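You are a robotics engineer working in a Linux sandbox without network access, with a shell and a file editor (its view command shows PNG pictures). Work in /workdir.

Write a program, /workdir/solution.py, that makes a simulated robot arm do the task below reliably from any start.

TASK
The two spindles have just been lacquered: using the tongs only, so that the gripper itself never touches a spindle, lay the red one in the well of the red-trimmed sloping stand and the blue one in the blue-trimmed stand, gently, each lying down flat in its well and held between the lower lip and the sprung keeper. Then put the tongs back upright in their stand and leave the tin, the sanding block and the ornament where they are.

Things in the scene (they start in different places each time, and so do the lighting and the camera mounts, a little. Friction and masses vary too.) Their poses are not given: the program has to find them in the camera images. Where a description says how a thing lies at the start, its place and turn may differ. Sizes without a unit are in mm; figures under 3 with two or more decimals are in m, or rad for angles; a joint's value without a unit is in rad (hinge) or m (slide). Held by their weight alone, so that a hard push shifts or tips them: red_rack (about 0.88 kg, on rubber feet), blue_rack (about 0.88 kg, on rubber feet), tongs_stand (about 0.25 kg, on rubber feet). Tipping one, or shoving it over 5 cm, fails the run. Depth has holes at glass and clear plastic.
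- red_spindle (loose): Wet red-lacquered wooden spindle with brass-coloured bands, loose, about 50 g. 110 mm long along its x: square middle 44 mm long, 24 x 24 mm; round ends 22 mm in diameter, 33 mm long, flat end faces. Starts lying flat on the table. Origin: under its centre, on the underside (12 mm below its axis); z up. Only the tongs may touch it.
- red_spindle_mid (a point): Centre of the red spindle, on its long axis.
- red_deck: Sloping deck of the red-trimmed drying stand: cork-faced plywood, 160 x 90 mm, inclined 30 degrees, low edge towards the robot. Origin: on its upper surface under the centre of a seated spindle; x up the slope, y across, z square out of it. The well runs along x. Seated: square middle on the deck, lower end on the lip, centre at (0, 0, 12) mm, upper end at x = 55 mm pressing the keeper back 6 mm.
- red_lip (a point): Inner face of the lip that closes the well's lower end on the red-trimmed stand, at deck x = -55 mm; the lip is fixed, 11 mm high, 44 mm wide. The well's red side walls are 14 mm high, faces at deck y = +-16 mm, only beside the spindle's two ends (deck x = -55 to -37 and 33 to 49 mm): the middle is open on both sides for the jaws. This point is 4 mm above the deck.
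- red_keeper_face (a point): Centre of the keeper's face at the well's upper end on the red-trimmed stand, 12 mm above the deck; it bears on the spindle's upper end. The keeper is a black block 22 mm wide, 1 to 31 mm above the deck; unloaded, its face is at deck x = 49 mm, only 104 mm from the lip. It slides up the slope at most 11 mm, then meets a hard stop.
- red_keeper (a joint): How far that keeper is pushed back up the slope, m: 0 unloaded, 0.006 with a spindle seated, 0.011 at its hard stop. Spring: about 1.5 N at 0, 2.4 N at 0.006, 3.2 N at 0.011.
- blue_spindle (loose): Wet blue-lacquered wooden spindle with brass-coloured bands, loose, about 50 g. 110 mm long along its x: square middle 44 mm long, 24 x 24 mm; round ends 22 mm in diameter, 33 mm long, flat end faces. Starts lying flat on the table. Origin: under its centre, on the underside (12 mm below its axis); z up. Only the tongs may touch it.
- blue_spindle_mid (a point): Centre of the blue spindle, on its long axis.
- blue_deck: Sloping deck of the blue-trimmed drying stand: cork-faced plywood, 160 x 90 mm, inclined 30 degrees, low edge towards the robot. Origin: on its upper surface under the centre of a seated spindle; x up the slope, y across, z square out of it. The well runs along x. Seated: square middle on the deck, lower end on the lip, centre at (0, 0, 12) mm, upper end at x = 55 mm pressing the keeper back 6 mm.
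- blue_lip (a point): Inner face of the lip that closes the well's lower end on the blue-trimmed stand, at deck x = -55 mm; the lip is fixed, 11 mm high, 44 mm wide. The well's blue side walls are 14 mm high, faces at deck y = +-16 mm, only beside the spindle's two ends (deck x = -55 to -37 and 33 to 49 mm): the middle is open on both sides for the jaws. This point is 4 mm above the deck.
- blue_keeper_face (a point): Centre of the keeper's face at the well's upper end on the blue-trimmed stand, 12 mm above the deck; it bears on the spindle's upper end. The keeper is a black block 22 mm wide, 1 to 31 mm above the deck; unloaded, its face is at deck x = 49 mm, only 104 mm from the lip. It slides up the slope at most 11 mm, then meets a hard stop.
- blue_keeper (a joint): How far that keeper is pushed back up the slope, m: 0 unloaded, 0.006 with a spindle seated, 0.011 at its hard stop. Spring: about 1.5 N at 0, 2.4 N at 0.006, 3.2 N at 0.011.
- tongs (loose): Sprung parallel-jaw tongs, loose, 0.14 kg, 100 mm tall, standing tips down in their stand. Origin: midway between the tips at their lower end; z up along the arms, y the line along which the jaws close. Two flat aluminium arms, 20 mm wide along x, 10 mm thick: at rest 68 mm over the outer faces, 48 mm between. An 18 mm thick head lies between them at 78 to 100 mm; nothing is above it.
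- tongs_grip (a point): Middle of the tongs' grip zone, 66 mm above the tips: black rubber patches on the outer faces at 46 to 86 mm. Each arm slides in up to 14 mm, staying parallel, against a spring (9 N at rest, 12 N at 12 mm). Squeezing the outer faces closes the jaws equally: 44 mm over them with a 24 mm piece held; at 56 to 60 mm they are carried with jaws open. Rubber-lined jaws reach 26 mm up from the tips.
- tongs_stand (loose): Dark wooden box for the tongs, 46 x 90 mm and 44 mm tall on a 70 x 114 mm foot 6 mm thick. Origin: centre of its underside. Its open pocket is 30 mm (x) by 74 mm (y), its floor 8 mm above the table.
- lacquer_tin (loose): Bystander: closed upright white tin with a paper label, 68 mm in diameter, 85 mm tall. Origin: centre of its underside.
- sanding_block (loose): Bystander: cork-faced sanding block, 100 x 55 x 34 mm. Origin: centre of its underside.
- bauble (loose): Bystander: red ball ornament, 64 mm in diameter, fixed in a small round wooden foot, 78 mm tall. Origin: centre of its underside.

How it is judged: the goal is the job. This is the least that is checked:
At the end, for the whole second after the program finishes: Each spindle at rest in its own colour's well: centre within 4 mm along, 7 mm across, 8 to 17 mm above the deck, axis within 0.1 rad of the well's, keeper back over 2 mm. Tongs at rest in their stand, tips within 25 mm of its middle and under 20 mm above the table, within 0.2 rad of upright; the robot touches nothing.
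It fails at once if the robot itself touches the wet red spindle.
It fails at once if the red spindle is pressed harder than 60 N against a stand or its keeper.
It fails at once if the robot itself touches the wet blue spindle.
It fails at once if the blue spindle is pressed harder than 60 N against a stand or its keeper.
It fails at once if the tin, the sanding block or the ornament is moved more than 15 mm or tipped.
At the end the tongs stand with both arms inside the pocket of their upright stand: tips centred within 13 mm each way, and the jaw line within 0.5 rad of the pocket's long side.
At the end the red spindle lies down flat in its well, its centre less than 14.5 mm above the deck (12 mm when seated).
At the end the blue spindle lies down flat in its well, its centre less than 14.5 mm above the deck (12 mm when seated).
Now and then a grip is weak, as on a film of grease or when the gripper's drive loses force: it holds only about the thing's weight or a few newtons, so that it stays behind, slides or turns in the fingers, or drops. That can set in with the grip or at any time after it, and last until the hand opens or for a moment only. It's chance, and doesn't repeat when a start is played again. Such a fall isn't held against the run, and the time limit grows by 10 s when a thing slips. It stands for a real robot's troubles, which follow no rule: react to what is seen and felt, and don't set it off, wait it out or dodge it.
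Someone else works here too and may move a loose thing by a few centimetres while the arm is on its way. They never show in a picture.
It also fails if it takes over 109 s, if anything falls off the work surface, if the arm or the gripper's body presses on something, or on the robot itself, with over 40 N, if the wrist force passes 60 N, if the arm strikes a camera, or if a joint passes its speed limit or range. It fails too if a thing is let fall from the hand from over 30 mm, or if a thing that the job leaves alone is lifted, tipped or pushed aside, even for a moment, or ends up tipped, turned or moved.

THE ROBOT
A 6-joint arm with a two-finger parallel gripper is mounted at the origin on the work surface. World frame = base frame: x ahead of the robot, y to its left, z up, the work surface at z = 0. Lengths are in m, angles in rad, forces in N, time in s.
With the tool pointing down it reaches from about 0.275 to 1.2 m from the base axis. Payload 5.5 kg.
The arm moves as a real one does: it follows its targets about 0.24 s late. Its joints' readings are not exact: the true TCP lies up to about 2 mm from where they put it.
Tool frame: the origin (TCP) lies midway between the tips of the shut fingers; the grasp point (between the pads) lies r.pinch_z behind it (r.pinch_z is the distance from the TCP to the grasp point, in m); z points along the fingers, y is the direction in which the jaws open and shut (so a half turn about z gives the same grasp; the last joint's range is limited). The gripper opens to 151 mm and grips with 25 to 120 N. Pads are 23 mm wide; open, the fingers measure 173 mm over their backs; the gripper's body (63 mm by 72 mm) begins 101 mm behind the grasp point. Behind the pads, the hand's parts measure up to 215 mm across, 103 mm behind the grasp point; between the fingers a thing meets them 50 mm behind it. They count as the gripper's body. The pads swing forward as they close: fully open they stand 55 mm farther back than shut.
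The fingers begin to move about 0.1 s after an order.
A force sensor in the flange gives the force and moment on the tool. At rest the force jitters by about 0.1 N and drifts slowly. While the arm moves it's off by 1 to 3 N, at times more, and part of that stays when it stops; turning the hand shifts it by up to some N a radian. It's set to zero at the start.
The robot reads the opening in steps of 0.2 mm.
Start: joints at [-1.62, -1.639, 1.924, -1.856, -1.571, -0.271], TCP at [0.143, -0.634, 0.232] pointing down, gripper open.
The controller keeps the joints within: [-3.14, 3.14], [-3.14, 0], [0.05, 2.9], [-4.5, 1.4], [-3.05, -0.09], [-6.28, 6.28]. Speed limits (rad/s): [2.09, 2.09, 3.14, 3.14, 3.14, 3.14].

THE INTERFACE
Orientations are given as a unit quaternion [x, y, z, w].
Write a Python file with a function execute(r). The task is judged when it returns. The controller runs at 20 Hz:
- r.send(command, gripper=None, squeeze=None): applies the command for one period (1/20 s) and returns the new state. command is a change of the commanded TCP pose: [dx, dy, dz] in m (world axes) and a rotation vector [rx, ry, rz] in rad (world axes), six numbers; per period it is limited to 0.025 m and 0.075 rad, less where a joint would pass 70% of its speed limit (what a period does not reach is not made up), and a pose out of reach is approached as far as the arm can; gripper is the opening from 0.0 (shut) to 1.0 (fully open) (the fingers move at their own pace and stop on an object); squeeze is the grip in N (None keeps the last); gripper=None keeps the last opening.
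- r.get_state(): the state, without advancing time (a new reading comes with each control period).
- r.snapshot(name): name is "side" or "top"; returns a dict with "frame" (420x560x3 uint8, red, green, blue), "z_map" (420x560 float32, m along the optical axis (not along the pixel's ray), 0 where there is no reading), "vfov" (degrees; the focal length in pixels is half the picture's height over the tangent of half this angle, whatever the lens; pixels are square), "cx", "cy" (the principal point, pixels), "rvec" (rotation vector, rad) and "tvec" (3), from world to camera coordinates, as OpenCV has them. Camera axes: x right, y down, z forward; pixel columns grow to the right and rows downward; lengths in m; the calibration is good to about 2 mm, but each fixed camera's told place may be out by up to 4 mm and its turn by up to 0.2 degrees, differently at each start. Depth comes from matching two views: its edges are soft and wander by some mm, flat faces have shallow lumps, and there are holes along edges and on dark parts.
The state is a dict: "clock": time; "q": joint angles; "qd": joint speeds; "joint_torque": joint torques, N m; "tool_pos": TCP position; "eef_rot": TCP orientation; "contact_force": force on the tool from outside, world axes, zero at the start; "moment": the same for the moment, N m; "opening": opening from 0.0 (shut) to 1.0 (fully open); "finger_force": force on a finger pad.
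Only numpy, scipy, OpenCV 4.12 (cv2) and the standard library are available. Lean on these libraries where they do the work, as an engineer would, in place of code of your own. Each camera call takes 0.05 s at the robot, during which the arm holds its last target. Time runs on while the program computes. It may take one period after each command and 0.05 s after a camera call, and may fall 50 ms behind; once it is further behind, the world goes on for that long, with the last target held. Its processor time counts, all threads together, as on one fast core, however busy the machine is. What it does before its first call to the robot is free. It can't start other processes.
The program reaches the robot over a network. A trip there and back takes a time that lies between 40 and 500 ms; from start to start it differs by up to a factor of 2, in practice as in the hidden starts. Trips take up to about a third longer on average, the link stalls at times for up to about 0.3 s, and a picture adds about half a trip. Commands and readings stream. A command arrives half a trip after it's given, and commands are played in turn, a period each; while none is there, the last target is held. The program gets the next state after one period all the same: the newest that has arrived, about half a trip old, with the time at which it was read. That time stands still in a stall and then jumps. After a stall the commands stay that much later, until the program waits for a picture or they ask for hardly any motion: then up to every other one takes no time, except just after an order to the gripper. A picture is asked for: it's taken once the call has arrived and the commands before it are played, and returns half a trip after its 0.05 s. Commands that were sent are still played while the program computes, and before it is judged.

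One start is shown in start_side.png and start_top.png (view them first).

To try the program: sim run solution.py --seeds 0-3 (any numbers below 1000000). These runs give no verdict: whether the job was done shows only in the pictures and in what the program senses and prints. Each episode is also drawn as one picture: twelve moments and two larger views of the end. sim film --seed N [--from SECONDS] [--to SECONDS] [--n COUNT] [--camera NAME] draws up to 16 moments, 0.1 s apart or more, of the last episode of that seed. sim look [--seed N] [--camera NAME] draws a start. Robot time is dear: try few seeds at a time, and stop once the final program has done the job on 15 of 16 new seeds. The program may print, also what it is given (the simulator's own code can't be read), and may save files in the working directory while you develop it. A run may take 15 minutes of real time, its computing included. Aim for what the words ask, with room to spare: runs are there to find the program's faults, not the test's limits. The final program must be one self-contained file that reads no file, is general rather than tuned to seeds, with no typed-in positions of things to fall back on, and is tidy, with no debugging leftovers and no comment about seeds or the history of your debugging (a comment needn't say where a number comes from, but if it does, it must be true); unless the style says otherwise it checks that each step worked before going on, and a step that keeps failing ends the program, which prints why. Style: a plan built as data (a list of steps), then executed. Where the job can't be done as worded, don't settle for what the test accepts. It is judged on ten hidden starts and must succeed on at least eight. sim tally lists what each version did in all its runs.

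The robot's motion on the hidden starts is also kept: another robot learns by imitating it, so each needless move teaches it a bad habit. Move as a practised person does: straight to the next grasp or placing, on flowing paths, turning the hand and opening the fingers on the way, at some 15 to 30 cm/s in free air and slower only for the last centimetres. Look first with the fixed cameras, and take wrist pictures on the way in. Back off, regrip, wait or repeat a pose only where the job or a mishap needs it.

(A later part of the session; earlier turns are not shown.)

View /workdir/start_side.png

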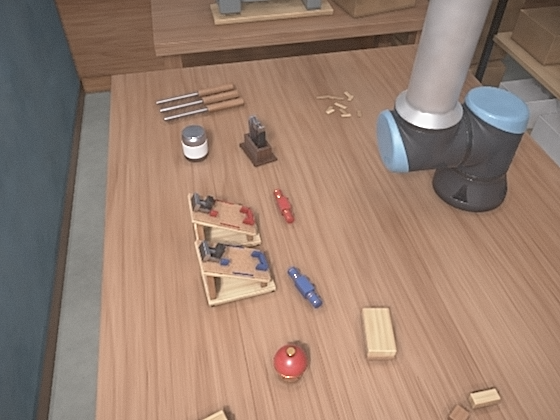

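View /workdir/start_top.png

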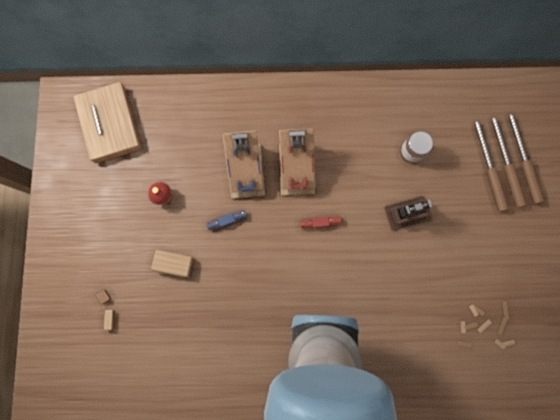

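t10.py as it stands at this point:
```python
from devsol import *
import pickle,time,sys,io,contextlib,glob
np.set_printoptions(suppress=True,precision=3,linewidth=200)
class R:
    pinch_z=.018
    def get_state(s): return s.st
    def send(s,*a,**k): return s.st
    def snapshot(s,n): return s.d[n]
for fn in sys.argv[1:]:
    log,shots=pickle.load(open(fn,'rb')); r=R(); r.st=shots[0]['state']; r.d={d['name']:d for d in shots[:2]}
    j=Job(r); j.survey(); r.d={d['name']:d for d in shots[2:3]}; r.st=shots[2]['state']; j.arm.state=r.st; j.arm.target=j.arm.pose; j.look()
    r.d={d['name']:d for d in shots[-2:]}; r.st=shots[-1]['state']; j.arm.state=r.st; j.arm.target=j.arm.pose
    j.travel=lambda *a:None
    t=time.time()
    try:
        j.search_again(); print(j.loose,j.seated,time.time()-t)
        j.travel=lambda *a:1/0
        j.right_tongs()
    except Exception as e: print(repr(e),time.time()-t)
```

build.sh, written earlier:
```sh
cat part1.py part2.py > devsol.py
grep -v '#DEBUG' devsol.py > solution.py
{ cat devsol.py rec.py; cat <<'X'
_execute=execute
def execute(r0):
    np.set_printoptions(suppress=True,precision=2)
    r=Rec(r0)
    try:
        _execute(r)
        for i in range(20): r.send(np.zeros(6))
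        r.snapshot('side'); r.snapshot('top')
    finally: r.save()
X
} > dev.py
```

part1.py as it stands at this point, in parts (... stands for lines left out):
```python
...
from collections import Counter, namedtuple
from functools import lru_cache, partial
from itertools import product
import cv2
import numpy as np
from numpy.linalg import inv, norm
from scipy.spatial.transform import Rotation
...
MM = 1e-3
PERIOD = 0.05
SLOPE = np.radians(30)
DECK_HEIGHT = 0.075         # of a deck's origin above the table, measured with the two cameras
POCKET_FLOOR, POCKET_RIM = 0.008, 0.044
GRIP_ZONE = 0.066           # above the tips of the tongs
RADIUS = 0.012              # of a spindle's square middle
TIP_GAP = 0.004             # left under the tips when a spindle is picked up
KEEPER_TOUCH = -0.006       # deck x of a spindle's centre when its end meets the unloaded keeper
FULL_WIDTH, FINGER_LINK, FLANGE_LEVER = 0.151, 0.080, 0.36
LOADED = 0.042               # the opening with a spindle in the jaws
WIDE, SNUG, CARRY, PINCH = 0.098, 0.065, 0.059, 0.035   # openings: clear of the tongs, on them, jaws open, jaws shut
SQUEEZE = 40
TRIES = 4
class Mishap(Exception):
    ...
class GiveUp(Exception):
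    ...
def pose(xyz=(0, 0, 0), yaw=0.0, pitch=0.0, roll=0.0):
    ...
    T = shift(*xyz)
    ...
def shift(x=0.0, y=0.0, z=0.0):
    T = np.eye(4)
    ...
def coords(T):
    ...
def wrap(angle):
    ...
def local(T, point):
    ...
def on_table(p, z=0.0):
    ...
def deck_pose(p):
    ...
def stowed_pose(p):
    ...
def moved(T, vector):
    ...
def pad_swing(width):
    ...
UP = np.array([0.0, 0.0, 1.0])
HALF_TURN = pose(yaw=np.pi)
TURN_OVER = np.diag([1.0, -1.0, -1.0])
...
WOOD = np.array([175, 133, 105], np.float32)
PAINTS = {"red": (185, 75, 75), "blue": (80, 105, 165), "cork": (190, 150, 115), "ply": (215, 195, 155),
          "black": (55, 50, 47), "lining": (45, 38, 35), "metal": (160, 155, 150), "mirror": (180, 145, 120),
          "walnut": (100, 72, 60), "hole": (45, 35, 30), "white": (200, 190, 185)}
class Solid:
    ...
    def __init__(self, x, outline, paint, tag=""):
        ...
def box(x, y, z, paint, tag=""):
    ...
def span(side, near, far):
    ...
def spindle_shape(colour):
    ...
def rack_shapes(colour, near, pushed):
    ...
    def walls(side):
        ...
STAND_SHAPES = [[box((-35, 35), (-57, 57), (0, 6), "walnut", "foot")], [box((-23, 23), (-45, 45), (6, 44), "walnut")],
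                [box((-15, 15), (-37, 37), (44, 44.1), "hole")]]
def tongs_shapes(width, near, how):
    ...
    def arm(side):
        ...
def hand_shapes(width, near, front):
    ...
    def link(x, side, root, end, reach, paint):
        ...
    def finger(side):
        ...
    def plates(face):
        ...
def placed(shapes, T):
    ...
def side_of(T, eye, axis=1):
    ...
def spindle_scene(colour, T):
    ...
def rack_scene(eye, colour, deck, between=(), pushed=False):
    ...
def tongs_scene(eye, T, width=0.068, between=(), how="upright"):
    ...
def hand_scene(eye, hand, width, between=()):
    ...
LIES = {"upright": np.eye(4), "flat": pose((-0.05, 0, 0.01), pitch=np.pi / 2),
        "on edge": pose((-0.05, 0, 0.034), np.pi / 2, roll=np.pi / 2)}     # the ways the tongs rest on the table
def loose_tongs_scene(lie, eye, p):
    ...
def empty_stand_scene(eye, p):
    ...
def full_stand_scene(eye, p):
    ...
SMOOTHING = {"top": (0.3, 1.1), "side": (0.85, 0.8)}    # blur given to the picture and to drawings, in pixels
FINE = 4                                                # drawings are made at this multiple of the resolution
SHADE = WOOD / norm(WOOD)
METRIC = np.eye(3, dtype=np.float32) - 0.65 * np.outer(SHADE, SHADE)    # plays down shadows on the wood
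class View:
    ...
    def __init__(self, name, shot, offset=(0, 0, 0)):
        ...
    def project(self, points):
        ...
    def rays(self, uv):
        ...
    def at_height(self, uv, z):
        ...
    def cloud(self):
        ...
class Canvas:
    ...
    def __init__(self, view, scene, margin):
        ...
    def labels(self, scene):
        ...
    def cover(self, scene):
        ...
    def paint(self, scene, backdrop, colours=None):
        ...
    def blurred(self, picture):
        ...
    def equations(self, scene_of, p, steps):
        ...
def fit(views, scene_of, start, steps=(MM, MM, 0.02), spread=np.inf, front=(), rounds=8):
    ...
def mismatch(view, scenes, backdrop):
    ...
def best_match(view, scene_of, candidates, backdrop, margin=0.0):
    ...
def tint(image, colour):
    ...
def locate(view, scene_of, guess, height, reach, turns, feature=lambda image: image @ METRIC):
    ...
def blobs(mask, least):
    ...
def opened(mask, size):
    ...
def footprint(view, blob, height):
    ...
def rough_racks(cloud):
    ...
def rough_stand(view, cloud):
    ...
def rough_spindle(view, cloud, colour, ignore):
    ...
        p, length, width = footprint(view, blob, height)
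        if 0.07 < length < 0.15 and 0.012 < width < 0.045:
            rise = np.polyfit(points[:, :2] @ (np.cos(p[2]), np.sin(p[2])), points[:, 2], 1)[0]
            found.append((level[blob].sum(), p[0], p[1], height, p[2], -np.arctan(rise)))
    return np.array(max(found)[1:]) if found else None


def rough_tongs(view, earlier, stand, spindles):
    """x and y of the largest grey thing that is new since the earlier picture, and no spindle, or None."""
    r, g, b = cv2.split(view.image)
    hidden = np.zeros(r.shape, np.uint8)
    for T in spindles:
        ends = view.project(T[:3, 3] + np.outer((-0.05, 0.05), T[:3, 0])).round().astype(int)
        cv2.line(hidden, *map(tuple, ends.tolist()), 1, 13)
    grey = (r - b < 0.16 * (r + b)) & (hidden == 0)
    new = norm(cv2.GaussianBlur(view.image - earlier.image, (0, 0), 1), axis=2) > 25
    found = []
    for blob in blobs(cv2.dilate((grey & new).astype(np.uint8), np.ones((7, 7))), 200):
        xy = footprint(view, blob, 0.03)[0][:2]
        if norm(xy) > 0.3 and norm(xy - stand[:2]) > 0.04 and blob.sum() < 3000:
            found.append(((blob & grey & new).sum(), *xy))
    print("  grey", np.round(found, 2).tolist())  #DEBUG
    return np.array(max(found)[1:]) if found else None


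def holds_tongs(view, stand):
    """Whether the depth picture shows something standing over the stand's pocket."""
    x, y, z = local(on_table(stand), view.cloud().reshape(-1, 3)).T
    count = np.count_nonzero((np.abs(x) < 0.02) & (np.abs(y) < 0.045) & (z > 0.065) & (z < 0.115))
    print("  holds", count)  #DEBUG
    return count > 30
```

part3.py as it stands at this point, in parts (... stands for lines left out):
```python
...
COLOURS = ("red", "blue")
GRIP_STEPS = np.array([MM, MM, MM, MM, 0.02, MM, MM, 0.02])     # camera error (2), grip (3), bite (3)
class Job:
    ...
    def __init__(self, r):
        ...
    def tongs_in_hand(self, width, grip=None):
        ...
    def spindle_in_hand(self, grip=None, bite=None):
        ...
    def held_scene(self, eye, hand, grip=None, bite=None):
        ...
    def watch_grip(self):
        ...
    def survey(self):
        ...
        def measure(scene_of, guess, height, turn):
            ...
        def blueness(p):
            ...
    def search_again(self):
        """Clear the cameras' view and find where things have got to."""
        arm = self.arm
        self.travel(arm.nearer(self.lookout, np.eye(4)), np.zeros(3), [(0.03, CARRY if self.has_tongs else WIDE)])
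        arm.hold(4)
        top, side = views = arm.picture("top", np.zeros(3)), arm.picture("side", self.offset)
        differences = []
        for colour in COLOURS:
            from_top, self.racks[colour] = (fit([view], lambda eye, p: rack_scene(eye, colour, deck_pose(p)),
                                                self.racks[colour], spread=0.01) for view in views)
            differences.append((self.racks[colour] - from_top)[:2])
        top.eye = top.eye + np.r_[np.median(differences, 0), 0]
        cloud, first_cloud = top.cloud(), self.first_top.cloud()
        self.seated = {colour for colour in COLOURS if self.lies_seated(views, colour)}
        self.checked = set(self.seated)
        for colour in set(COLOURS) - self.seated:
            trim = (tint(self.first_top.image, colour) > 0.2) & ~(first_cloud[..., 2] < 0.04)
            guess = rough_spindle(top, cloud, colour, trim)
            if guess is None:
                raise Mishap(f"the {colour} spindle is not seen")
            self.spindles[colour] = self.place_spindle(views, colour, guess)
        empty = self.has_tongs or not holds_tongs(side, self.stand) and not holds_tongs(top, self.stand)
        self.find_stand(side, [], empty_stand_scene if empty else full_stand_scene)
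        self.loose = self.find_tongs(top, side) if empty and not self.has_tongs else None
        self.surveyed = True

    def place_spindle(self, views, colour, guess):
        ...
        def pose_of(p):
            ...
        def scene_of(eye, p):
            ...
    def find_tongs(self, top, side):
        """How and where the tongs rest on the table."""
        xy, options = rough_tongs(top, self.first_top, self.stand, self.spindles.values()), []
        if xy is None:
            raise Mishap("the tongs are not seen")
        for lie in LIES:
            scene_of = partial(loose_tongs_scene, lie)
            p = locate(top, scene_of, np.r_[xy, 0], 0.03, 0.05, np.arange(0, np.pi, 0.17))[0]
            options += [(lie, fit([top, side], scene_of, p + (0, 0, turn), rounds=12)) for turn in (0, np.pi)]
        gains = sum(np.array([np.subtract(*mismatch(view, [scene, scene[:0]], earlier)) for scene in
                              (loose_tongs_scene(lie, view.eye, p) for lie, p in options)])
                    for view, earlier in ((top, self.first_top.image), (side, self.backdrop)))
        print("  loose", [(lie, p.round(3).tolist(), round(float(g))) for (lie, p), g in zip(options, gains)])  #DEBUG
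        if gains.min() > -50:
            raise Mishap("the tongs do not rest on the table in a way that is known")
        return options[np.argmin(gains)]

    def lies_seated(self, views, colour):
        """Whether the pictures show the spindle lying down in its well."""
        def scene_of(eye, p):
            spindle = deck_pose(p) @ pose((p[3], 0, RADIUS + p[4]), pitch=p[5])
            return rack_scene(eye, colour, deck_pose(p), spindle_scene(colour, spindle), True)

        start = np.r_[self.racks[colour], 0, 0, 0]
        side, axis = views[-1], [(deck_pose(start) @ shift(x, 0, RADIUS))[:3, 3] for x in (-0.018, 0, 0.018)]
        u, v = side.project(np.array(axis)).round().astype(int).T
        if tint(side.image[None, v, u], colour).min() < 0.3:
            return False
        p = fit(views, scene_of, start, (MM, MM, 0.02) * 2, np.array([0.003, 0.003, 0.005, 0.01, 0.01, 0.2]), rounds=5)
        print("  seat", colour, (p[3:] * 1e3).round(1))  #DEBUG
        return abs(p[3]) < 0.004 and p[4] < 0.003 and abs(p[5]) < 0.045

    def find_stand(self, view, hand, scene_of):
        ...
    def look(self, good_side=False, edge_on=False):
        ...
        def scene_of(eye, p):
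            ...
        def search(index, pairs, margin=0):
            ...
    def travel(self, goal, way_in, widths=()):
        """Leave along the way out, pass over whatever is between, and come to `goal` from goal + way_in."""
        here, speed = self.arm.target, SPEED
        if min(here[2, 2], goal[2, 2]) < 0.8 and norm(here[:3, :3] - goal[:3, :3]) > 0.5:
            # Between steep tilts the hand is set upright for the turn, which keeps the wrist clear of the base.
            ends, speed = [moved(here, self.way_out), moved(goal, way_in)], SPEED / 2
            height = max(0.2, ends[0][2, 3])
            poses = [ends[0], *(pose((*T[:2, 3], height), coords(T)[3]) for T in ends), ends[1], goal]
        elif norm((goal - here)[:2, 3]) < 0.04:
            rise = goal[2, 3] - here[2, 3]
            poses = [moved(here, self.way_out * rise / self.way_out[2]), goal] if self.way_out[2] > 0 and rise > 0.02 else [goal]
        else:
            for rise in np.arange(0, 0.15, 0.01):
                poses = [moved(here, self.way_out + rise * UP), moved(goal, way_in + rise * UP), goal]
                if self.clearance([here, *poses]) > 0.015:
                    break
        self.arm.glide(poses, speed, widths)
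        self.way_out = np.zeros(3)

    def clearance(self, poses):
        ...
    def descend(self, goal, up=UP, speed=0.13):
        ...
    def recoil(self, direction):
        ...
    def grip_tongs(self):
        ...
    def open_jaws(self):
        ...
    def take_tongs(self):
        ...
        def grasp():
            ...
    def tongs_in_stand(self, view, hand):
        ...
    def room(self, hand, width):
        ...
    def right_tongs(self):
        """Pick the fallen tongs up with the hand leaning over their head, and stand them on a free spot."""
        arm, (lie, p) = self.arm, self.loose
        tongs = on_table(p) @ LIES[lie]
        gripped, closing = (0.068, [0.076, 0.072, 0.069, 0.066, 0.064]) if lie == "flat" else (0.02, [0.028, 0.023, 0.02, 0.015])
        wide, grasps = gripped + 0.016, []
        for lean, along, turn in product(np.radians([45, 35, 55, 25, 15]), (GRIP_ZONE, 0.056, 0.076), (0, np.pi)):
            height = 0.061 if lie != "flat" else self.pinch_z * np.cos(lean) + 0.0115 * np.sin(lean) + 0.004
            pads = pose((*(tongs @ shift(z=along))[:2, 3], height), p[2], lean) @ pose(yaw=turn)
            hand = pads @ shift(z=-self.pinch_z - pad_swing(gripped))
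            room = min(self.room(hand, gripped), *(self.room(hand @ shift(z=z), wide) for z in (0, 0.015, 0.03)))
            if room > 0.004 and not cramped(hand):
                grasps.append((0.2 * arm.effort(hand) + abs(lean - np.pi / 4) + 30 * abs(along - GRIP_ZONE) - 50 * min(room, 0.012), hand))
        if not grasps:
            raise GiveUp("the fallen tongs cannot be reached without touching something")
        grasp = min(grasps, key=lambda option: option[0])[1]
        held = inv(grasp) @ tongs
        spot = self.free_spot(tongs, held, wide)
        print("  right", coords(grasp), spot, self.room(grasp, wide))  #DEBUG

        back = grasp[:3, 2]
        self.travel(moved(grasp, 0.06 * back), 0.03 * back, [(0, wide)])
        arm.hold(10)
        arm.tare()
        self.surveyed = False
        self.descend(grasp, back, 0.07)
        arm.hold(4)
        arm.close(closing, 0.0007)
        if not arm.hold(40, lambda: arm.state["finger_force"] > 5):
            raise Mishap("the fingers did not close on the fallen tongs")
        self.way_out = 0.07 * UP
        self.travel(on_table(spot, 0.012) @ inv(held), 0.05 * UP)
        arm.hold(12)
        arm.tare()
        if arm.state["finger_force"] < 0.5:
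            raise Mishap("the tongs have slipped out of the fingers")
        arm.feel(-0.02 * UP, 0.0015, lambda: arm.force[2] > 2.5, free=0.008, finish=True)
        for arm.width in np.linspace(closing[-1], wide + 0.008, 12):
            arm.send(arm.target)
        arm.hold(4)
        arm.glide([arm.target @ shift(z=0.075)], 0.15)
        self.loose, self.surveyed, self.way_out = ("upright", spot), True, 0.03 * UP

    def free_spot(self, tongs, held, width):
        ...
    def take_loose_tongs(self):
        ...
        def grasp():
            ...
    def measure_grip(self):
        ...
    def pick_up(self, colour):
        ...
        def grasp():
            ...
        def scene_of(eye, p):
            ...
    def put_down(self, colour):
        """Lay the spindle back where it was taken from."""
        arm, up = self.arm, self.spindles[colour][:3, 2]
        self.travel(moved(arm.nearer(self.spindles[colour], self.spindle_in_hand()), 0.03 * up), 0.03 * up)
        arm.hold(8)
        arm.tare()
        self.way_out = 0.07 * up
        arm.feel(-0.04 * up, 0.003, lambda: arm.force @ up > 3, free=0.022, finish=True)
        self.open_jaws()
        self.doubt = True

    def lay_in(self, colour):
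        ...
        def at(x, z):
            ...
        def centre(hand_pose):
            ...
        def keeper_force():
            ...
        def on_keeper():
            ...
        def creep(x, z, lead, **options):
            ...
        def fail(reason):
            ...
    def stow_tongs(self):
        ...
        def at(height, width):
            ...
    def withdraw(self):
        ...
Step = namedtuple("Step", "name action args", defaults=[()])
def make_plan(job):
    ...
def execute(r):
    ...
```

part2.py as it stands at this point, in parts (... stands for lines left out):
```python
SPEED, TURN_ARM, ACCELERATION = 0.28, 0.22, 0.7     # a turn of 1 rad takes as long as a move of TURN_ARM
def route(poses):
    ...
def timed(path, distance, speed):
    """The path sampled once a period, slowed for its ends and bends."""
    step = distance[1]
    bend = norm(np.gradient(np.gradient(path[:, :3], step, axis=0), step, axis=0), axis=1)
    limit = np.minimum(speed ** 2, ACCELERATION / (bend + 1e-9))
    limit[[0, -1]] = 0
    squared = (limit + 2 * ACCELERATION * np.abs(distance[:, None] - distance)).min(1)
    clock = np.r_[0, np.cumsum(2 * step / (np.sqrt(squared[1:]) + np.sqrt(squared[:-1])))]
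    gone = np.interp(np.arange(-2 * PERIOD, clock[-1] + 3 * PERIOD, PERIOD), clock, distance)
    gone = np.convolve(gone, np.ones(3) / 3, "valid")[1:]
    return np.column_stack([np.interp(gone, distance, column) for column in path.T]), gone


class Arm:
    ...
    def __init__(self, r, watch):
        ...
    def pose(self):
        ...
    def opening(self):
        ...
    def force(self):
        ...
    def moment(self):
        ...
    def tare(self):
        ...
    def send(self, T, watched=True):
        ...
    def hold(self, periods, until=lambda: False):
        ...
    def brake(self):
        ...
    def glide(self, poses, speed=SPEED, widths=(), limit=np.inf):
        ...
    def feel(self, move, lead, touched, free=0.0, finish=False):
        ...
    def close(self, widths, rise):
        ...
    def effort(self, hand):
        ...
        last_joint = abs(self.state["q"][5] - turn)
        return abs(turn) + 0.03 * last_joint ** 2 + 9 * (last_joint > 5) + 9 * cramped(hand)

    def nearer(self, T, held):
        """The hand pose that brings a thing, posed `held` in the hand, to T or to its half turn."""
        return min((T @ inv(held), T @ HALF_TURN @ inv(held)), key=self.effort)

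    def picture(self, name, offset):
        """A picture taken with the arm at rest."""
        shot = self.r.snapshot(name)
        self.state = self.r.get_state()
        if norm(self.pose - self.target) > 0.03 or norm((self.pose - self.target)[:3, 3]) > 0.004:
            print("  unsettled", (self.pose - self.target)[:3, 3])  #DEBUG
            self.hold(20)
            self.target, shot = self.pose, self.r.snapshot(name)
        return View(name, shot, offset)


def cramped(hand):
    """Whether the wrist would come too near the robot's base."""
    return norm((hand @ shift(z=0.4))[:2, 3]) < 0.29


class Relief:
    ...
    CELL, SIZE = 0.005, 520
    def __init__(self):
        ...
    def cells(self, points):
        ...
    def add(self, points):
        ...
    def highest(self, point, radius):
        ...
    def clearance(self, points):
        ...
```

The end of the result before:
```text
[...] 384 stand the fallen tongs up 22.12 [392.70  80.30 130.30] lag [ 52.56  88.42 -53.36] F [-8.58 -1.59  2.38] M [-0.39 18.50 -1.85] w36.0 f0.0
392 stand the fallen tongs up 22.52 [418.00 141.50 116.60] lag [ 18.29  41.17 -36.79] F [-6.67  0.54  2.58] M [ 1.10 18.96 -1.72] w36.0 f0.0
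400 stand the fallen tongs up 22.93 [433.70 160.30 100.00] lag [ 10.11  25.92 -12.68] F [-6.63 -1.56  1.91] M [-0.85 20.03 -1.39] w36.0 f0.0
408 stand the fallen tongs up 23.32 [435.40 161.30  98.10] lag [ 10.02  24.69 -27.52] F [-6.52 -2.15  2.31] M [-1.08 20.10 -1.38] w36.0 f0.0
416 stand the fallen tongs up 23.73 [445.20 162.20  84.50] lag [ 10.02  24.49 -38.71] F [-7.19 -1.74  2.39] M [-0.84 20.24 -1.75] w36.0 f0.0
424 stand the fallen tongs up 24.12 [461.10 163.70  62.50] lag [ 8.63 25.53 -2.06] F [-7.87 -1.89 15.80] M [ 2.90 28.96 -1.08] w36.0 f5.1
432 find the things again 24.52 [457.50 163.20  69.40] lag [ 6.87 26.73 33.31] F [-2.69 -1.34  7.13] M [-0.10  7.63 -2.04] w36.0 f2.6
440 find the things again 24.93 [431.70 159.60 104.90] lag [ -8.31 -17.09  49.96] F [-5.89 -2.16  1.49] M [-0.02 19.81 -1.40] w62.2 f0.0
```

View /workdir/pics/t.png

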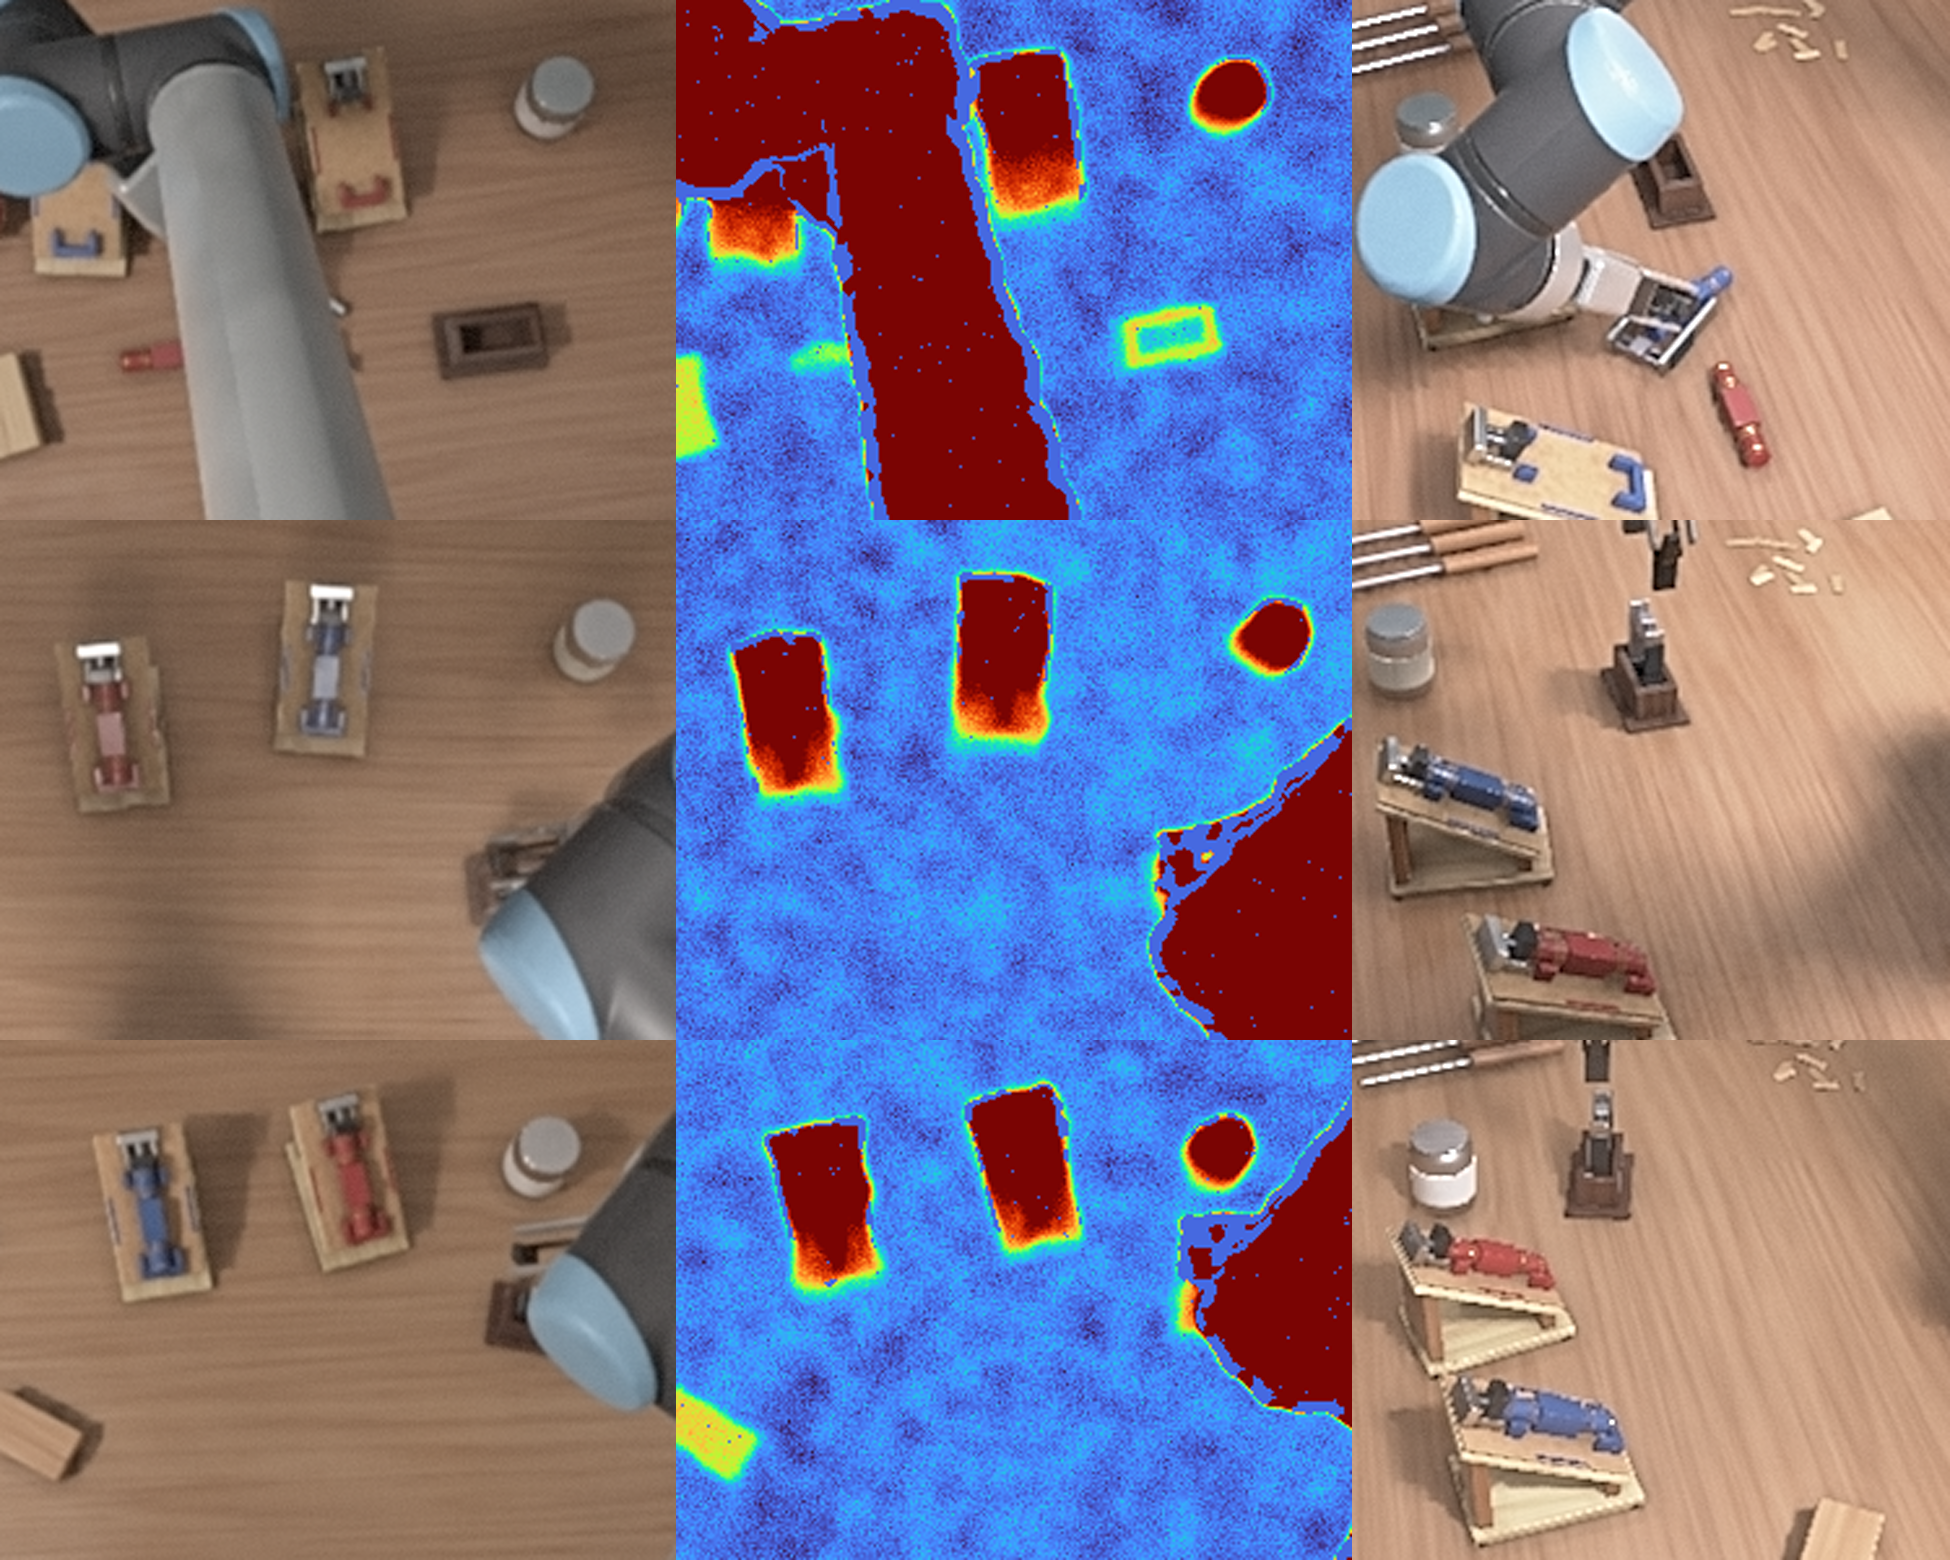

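```bash
cd /workdir; python3 - <<'E'
import pickle,cv2,numpy as np
log,shots=pickle.load(open('data/run_26320_20341.pkl','rb'))
t,s=[d for d in shots if d['tag'].startswith('find the things again')][:2]
f=lambda a:cv2.resize(a,None,fx=7,fy=7,interpolation=cv2.INTER_CUBIC)
cv2.imwrite('pics/t.png',np.hstack([f(t['frame'][190:290,230:340,::-1]),f(s['frame'][180:280,260:370,::-1])]))
E
```

View /workdir/pics/t.png

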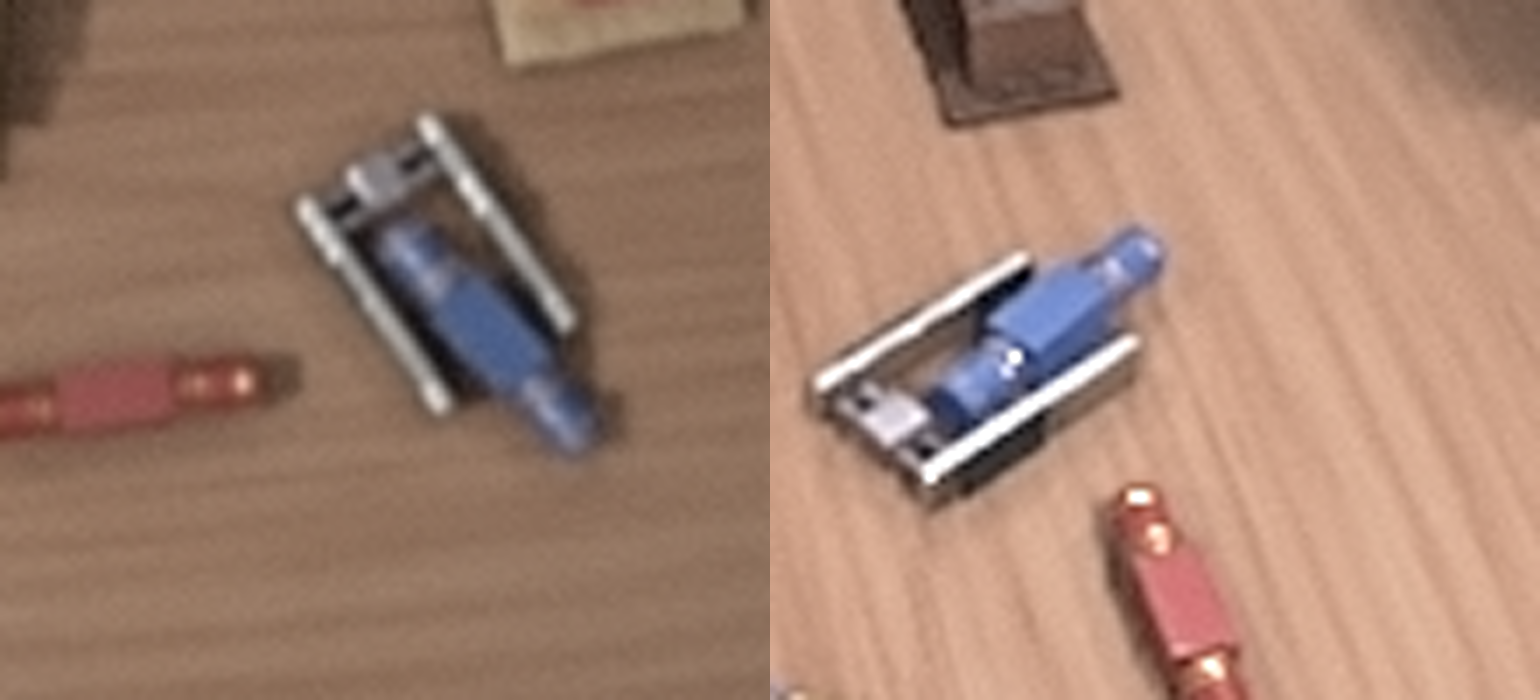

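```bash
cd /workdir; python3 - <<'E'
s=open('part1.py').read()
a=s.index("def rough_tongs"); b=s.index("def holds_tongs")
s=s[:a]+'''def paint_out(view, earlier, spindles):
    """Cover the spindles with the table's colour in the view; returns the earlier picture, covered likewise."""
    mask = np.zeros(view.depth.shape, np.uint8)
    for T in spindles:
        ends = view.project(T[:3, 3] + np.outer((-0.045, 0.045), T[:3, 0])).round().astype(int)
        cv2.line(mask, *map(tuple, ends.tolist()), 1, round(0.03 * view.focal / norm(view.eye - T[:3, 3])))
    wood = cv2.medianBlur(view.image.astype(np.uint8), 61).astype(np.float32)
    view.image, earlier = (np.where(mask[..., None] > 0, wood, image) for image in (view.image, earlier))
    return earlier


def rough_tongs(view, earlier):
    """x and y of the largest grey things that are new since the earlier picture."""
    r, _, b = cv2.split(view.image)
    new = (r - b < 0.16 * (r + b)) & (norm(cv2.GaussianBlur(view.image - earlier, (0, 0), 1), axis=2) > 25)
    found = []
    for blob in blobs(cv2.dilate(new.astype(np.uint8), np.ones((7, 7))), 300):
        xy = footprint(view, blob, 0.03)[0][:2]
        if norm(xy) > 0.3 and blob.sum() < 3000:
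            found.append(((blob & new).sum(), *xy))
    print("  grey", np.round(found, 2).tolist())  #DEBUG
    return [np.array(xy) for _, *xy in sorted(found)[-2:]]


'''+s[b:]
open('part1.py','w').write(s)
s=open('part3.py').read()
a=s.index("        xy, options = rough_tongs"); b=s.index("    def lies_seated")
s=s[:a]+'''        views, options = (top, side), []
        earlier = [paint_out(view, image, self.spindles.values()) for view, image in zip(views, (self.first_top.image, self.backdrop))]
        for xy, lie in product(rough_tongs(top, earlier[0]), LIES):
            scene_of = partial(loose_tongs_scene, lie)
            guess = locate(top, scene_of, np.r_[xy, 0], 0.03, 0.04, np.arange(0, np.pi, 0.17))[0]
            for turn in (0, np.pi):
                p = fit(views, scene_of, guess + (0, 0, turn), rounds=10)
                costs = sum(mismatch(view, [scene_of(view.eye, p), []], image) for view, image in zip(views, earlier))
                options.append((costs[1] - costs[0], lie, p))
        print("  loose", [(round(float(g)), lie) for g, lie, p in options])  #DEBUG
        gain, lie, p = max(options, key=lambda option: option[0], default=(0, None, None))
        if gain < (100 if lie == "upright" and holds_tongs(side, p) else 300):
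            raise Mishap("the tongs are not seen resting on the table")
        return lie, p

'''+s[b:]
s=s.replace('''        self.checked = set(self.seated)
''','''        self.checked = set(self.seated)
        self.spindles.update({colour: deck_pose(self.racks[colour]) @ shift(z=RADIUS) for colour in self.seated})
''')
s=s.replace("if min(here[2, 2], goal[2, 2]) < 0.8 and norm(here[:3, :3] - goal[:3, :3]) > 0.5:","if min(here[2, 2], goal[2, 2]) < 0.83 and norm(here[:3, :3] - goal[:3, :3]) > 0.5:")
s=s.replace("ends, speed = [moved(here, self.way_out), moved(goal, way_in)], SPEED / 2","ends, speed = [moved(here, self.way_out), moved(goal, way_in)], 0.7 * SPEED")
s=s.replace('''        arm.hold(10)
        arm.tare()
        self.surveyed = False''','''        arm.hold(8)
        self.check_arrival()
        self.surveyed = False''').replace('''        arm.hold(12)
        arm.tare()
''','''        arm.hold(8)
        self.check_arrival()
''')
s=s.replace("self.check_arrival()","arm.arrive()").replace("        arm.hold(8)\n        arm.arrive()","        arm.arrive()").replace("        arm.hold(8)\n        arm.tare()","        arm.arrive()")
open('part3.py','w').write(s)

s=open('part2.py').read()
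s=s.replace('''    limit = np.minimum(speed ** 2, ACCELERATION / (bend + 1e-9))
''','''    wrist = path[:, :3] + Rotation.from_euler("ZYX", path[:, 3:]).apply(WRIST)
    swing = np.abs(np.gradient(np.unwrap(np.arctan2(wrist[:, 1], wrist[:, 0])), step))
    limit = np.minimum(speed / np.maximum(1, swing * speed / BASE_RATE), np.sqrt(ACCELERATION / (bend + 1e-9))) ** 2
''').replace("slowed for its ends and bends.","slowed for its ends, its bends and the base joint.")
s=s.replace("TURN_ARM\n\n\ndef route","TURN_ARM\nBASE_RATE = 0.9\nWRIST = (0, 0, 0.4)                                 # in the hand frame\n\n\ndef route")
s=s.replace("(hand @ shift(z=0.4))[:2, 3]) < 0.29","(hand @ shift(*WRIST))[:2, 3]) < 0.32")
a=s.index("    def picture("); b=s.index("def cramped")
s=s[:a]+'''    def on_target(self):
        return norm(self.pose - self.target) < 0.015 and norm((self.pose - self.target)[:3, 3]) < 0.002

    def arrive(self):
        """Wait for the arm to reach its target, making up for what the controller may have left out of a move."""
        goal = self.target
        for _ in range(TRIES):
            if self.hold(30, self.on_target):
                self.hold(3)
                return self.tare()
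            print("  clipped", (self.pose - self.target)[:3, 3])  #DEBUG
            self.target = self.pose
            self.glide([goal], 0.1)
        raise GiveUp("the arm does not reach its target")

    def picture(self, name, offset):
        """A picture taken with the arm at rest."""
        shot = self.r.snapshot(name)
        self.state = self.r.get_state()
        if not self.on_target():
            print("  unsettled", (self.pose - self.target)[:3, 3])  #DEBUG
            self.arrive()
            shot = self.r.snapshot(name)
        return View(name, shot, offset)


'''+s[b:]
open('part2.py','w').write(s)
E
sh build.sh; python3 - <<'E'
import pickle
log,shots=pickle.load(open('/workdir/data/run_26320_20341.pkl','rb'))
i=[k for k,d in enumerate(shots) if d['tag'].startswith('find the things again')][0]
pickle.dump((log,shots[:i+2]),open('/workdir/data/x5.pkl','wb'))
E
OMP_NUM_THREADS=1 python3 t10.py data/x5.pkl data/run_26088_16122.pkl data/run_26092_16114.pkl data/run_26096_16118.pkl | grep -v "holds\|look\|stand"; sim run dev.py --seeds 10-13 | cut -c1-200
```

```text
  grey [[512.0, 0.5, 0.04]]
  loose [(-118, 'upright'), (-133, 'upright'), (403, 'flat'), (52, 'flat'), (-328, 'on edge'), (-344, 'on edge')]
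('flat', array([0.506, 0.036, 0.498])) set() 0.6060836315155029
  right [ 0.514  0.041 -0.     0.498  0.262  0.   ] [ 0.342 -0.168  0.524] 0.010003817442205284
ZeroDivisionError('division by zero') 0.632683277130127
  grey [[422.0, 0.41, 0.12]]
  loose [(-259, 'upright'), (-259, 'upright'), (545, 'flat'), (69, 'flat'), (-263, 'on edge'), (-343, 'on edge')]
('flat', array([0.407, 0.126, 0.025])) set() 0.5154666900634766
  right [ 0.412  0.126  0.002  0.025  0.436 -0.   ] [0.357 0.154 5.76 ] 0.01455824708085375
ZeroDivisionError('division by zero') 0.5487411022186279
  grey [[384.0, 0.49, 0.17]]
  loose [(-109, 'upright'), (-121, 'upright'), (-59, 'flat'), (-323, 'flat'), (738, 'on edge'), (-139, 'on edge')]
('on edge', array([0.489, 0.174, 2.798])) set() 0.7379040718078613
  right [0.486 0.175 0.048 2.798 0.785 0.   ] [0.446 0.277 4.189] 0.04392798970949073
ZeroDivisionError('division by zero') 0.772249698638916
  seat blue [ 0.3 -2.1 10.1]
  grey [[406.0, 0.51, 0.11]]
  loose [(249, 'upright'), (248, 'upright'), (520, 'flat'), (-101, 'flat'), (-517, 'on edge'), (-766, 'on edge')]
('flat', array([0.518, 0.114, 3.142])) {'blue'} 0.6616382598876953
  right [ 0.512  0.114  0.002  0.001 -0.436  0.   ] [0.388 0.054 3.142] 0.022792009412114074
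ZeroDivisionError('division by zero') 0.7141697406768799
seed 10: ran (38.47 s, 1.23 s of it while the program computed)
  peaks (forces smoothed over 0.04 s; joint_speed as a share of its limit): {'wrist_N': 8.39, 'joint_speed': 0.37}
  printed:
      0.0 s: find the things
      0.4 s: take the tongs
      look [ 2.4 -1.7  1.2] [2.6 1.8 0.  0.  0.  0.  0.  0. ] 4.34
      stand 0.68 [2.5 0.1 3.8] [0.4 5.2 3.8]
      6.0 s: pick up the red spindle
      look [ 2.4 -2.   1.5] [ 0.1  0.3 -0.  -0.  -0.   0.   0.   0. ] 9.06
      spindle 0.73 [ 1.5  0.  -0.9] [ 1.5  0.  -0.9]
      bite 0.04136879310344828 [-1.4  1.4  7.1]
     10.6 s: lay the red spindle in its well
      look [ 3.8 -2.4  1.6] [ 1.4  0.2 -0.5 -0.3  3.2  2.9 -0.1 -0.1] 13.59
      rack [ 3.1 -0.5  0.6]
      touch -7.2 1.0 [ 0.61  0.   27.  ] 0.45
      landed True [-0.49  0.06 13.23] 3.4 [-2.98 -0.08  4.39]
     17.6 s: pick up the blue spindle
      look [ 2.7 -1.7  1.2] [-1.2 -0.5 -0.5 -0.3  3.2  0.   0.   0. ] 20.36
      spindle 0.8 [ 1.8  1.1 -9.5] [-0.5  1.5 -9.5]
      bite 0.041551034482758625 [-3.2 -0.6 14.6]
     21.9 s: lay the blue spindle in its well
      look [ 3.2 -2.6  2. ] [ 0.7  1.1 -0.9 -0.6  4.4 -1.8 -0.1  0.1] 24.8
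      rack [ 2.7 -1.1  1.5]
      touch -6.0 3.6 [-0.2  0.  27. ] 0.4
      landed True [ 0.9   0.17 13.32] 3.3 [-2.5   0.79  4.34]
     28.9 s: put the tongs back
      look [ 2.3 -2.5  2.1] [-1.   0.1 -0.6 -0.6  4.2  0.   0.   0. ] 31.21
      stand 0.52 [-0.8 -4.4  7.3] [0.6 4.8 7.3]
      seat blue [-0.5 -0.6 -0.5]
      seat red [-0.6 -1.  -8.9]
     34.1 s: withdraw
      look [ 1.9 -2.7  2.4] [-0.3  0.4  0.   0.   0.   0.   0.   0. ] 35.54
      holds 97
      tongs [-0.3  0.4 -2.6]
    done
    saved data/run_26407_25478.pkl
seed 11: ran (40.28 s, 1.48 s of it while the program computed)
  peaks (forces smoothed over 0.04 s; joint_speed as a share of its limit): {'wrist_N': 9.98, 'joint_speed': 0.5}
  printed:
      0.0 s: find the things
      0.6 s: take the tongs
      look [-1.8  2.7 -2.2] [-2.4 -3.   0.   0.   0.   0.   0.   0. ] 4.71
      stand 0.72 [-0.1  6.2  2.6] [  -4.7   -1.5 -147.4]
      6.4 s: pick up the red spindle
      look [-2.4  3.  -2.4] [-0.6 -0.3  0.   0.   0.   0.   0.   0. ] 9.24
      spindle 0.68 [  1.8   4.9 -15.7] [  1.8   4.9 -15.7]
      bite 0.04191551724137932 [-0.5  1.   5.1]
     10.8 s: lay the red spindle in its well
      look [-0.4  2.  -1.8] [ 2.2  0.8  1.  -0.   2.9  3.3 -0.1  9.2] 13.57
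      rack [ 2.8  2.3 -1.7]
      touch -6.0 1.1 [ 2.58 -0.   27.  ] 0.45
      landed True [ 0.77  0.05 13.13] 3.8 [-2.68 -0.08  5.06]
     18.1 s: pick up the blue spindle
      look [-1.6  2.7 -2.2] [-1.4 -0.5  1.  -0.   2.9  0.   0.   0. ] 20.88
      spindle 0.66 [ 2.3  4.5 10.4] [ 0.   5.1 10.4]
      bite 0.04191551724137932 [-0.1  0.5  4.7]
     22.5 s: lay the blue spindle in its well
      look [-1.7  1.8 -1.3] [ 0.2  1.2  0.4 -0.4  2.3  2.  -0.1  1.8] 25.46
      rack [1.9 1.5 4. ]
      touch -6.2 0.8 [ 2.02  0.   27.  ] 0.45
      landed True [ 0.47  0.15 12.44] 3.3 [-2.25  0.21  4.48]
     30.1 s: put the tongs back
      look [-1.7  2.3 -1.8] [-0.2 -0.7  1.3 -0.5 -0.5  0.   0.   0. ] 32.56
      stand 0.75 [ 1.6 -2.2 -7. ] [-3.7 -0.9 -7. ]
      seat blue [ -0.2  -0.8 -19.8]
      seat red [-0.2 -1.  -9.7]
     35.5 s: withdraw
      look [-2.5  1.4 -0.7] [-0.5  1.5  0.   0.   0.   0.   0.   0. ] 37.07
      holds 142
      tongs [-0.2 -0.3 -4. ]
    done
    saved data/run_26411_25480.pkl
seed 12: ran (38.48 s, 1.36 s of it while the program computed)
  peaks (forces smoothed over 0.04 s; joint_speed as a share of its limit): {'wrist_N': 10.94, 'joint_speed': 0.4}
  printed:
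      0.0 s: find the things
      0.4 s: take the tongs
      look [-2.4  2.1 -1.6] [-2.8 -2.2  0.   0.   0.   0.   0.   0. ] 4.41
      stand 0.75 [-0.4  2.3 -3.6] [ 1.5 -2.8 -3.6]
      6.0 s: pick up the blue spindle
      look [-1.2  1.7 -1.5] [1.2 0.2 0.  0.  0.  0.  0.  0. ] 8.96
      spindle 0.72 [0.4 2.1 6.7] [ 2.1 -2.   6.7]
      bite 0.041551034482758625 [-2.5  1.5 15. ]
     10.5 s: lay the blue spindle in its well
      look [-0.   0.5 -0.5] [ 1.4  1.3 -0.7 -0.5  5.8  4.8 -0.2  7.9] 13.4
      rack [0.8 0.5 3.6]
      touch -6.0 0.9 [ 2.  0. 27.] 0.45
      landed True [ 0.68 -0.01 12.54] 4.3 [-3.06 -0.83  5.42]
     17.6 s: pick up the red spindle
      look [-0.1  0.9 -0.8] [-0.2 -0.5 -0.7 -0.5  5.8  0.   0.   0. ] 20.3
      spindle 0.75 [ 2.7 -0.4 10.1] [ 1.2  2.9 10.1]
      bite 0.041551034482758625 [-4.3 -0.4 14.8]
     21.8 s: lay the red spindle in its well
      look [-0.5  0.6 -0.5] [-0.4  0.4 -1.  -0.8  7.3 -1.5 -0.1  4.3] 24.62
      rack [0.9 0.4 5.5]
      touch -6.7 0.9 [ 1.09  0.   27.  ] 0.45
      landed True [ 0.08  0.18 13.3 ] 3.8 [-3.49  0.64  3.8 ]
     28.5 s: put the tongs back
      look [-1.1  0.9 -0.7] [-0.6 -0.2  0.5 -0.5  6.8  0.   0.   0. ] 30.93
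      stand 0.84 [ 1.1 -1.7 -1.6] [ 0.3 -6.2 -1.6]
      seat red [-1.6 -0.9  2.2]
      seat blue [ 0.  -1.5 -9.8]
     34.0 s: withdraw
      look [-1.8  0.5 -0.1] [-0.7  0.7  0.   0.   0.   0.   0.   0. ] 35.48
      holds 219
      tongs [  3.5  -0.8 -34.9]
    done
    saved data/run_26408_25479.pkl
seed 13: ran (40.84 s, 1.45 s of it while the program computed)
  peaks (forces smoothed over 0.04 s; joint_speed as a share of its limit): {'wrist_N': 10.3, 'joint_speed': 0.44}; upsets: ['red_spindle was moved 32 mm at 8.1 s']
  printed:
      0.0 s: find the things
      0.6 s: take the tongs
      look [ 3.1  1.5 -2.2] [ 2.8 -2.9  0.   0.   0.   0.   0.   0. ] 4.42
      stand 0.75 [1.1 2.6 2.7] [ 0.3 -1.9  2.7]
      6.1 s: pick up the blue spindle
      look [ 3.   1.4 -2.1] [-0.   0.1 -0.  -0.  -0.   0.   0.   0. ] 9.07
      spindle 0.79 [1.1 1.7 4.8] [1.1 1.7 4.8]
      bite 0.041551034482758625 [-3.5  0.9 14.9]
     10.6 s: lay the blue spindle in its well
      look [ 4.1  0.6 -1.5] [ 1.2  0.9 -0.6 -0.3  4.5  4.4 -0.2  1.2] 13.61
      rack [ 2.   1.2 -1.6]
      touch -6.0 1.0 [ 2.39 -0.   27.  ] 0.43
      landed True [ 0.61 -0.08 12.85] 3.9 [-2.47  0.54  4.83]
     18.1 s: pick up the red spindle
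      look [ 3.4  0.9 -1.7] [-0.8 -0.2 -0.6 -0.3  4.5  0.   0.   0. ] 20.88
      spindle 0.76 [-16.  -26.8  19. ] [ 1.2  1.  19. ]
      look [ 3.2  0.6 -1.3] [-0.1  0.5 -0.6 -0.3  4.5  0.   0.   0. ] 22.26
      spindle 0.82 [-0.5 -0.2 -7. ] [-0.5 -0.2 -7. ]
      bite 0.04136879310344828 [-2.  -0.8  5.4]
     23.9 s: lay the red spindle in its well
      look [ 6.1  0.4 -1.7] [ 2.9 -0.5 -0.6 -0.6  7.7 -1.  -0.1  1.6] 26.73
      rack [4.  0.7 3.1]
      touch -9.1 1.0 [-1.12 -0.   27.  ] 0.43
      landed True [-2.35  0.15 14.2 ] 3.7 [-2.49  0.16  3.84]
     30.6 s: put the tongs back
      look [ 3.1  0.8 -1.5] [-3.   0.3 -0.3 -0.7  6.   0.   0.   0. ] 33.23
      stand 0.83 [-0.1 -1.2  0.9] [-0.9 -5.7  0.9]
      seat red [-0.4 -1.  -9.6]
      seat blue [ 0.1 -0.5  1. ]
     36.2 s: withdraw
      look [ 2.6  0.8 -1.4] [-0.5  0.1  0.   0.   0.   0.   0.   0. ] 37.73
      holds 146
      tongs [-0.1 -1.8  0.7]
    done
    saved data/run_26410_25477.pkl
seed 10 drawn, picture: /workdir/pics/film_30_10.png
seed 11 drawn, picture: /workdir/pics/film_30_11.png
seed 12 drawn, picture: /workdir/pics/film_30_12.png
seed 13 drawn, picture: /workdir/pics/film_30_13.png
4 run
```

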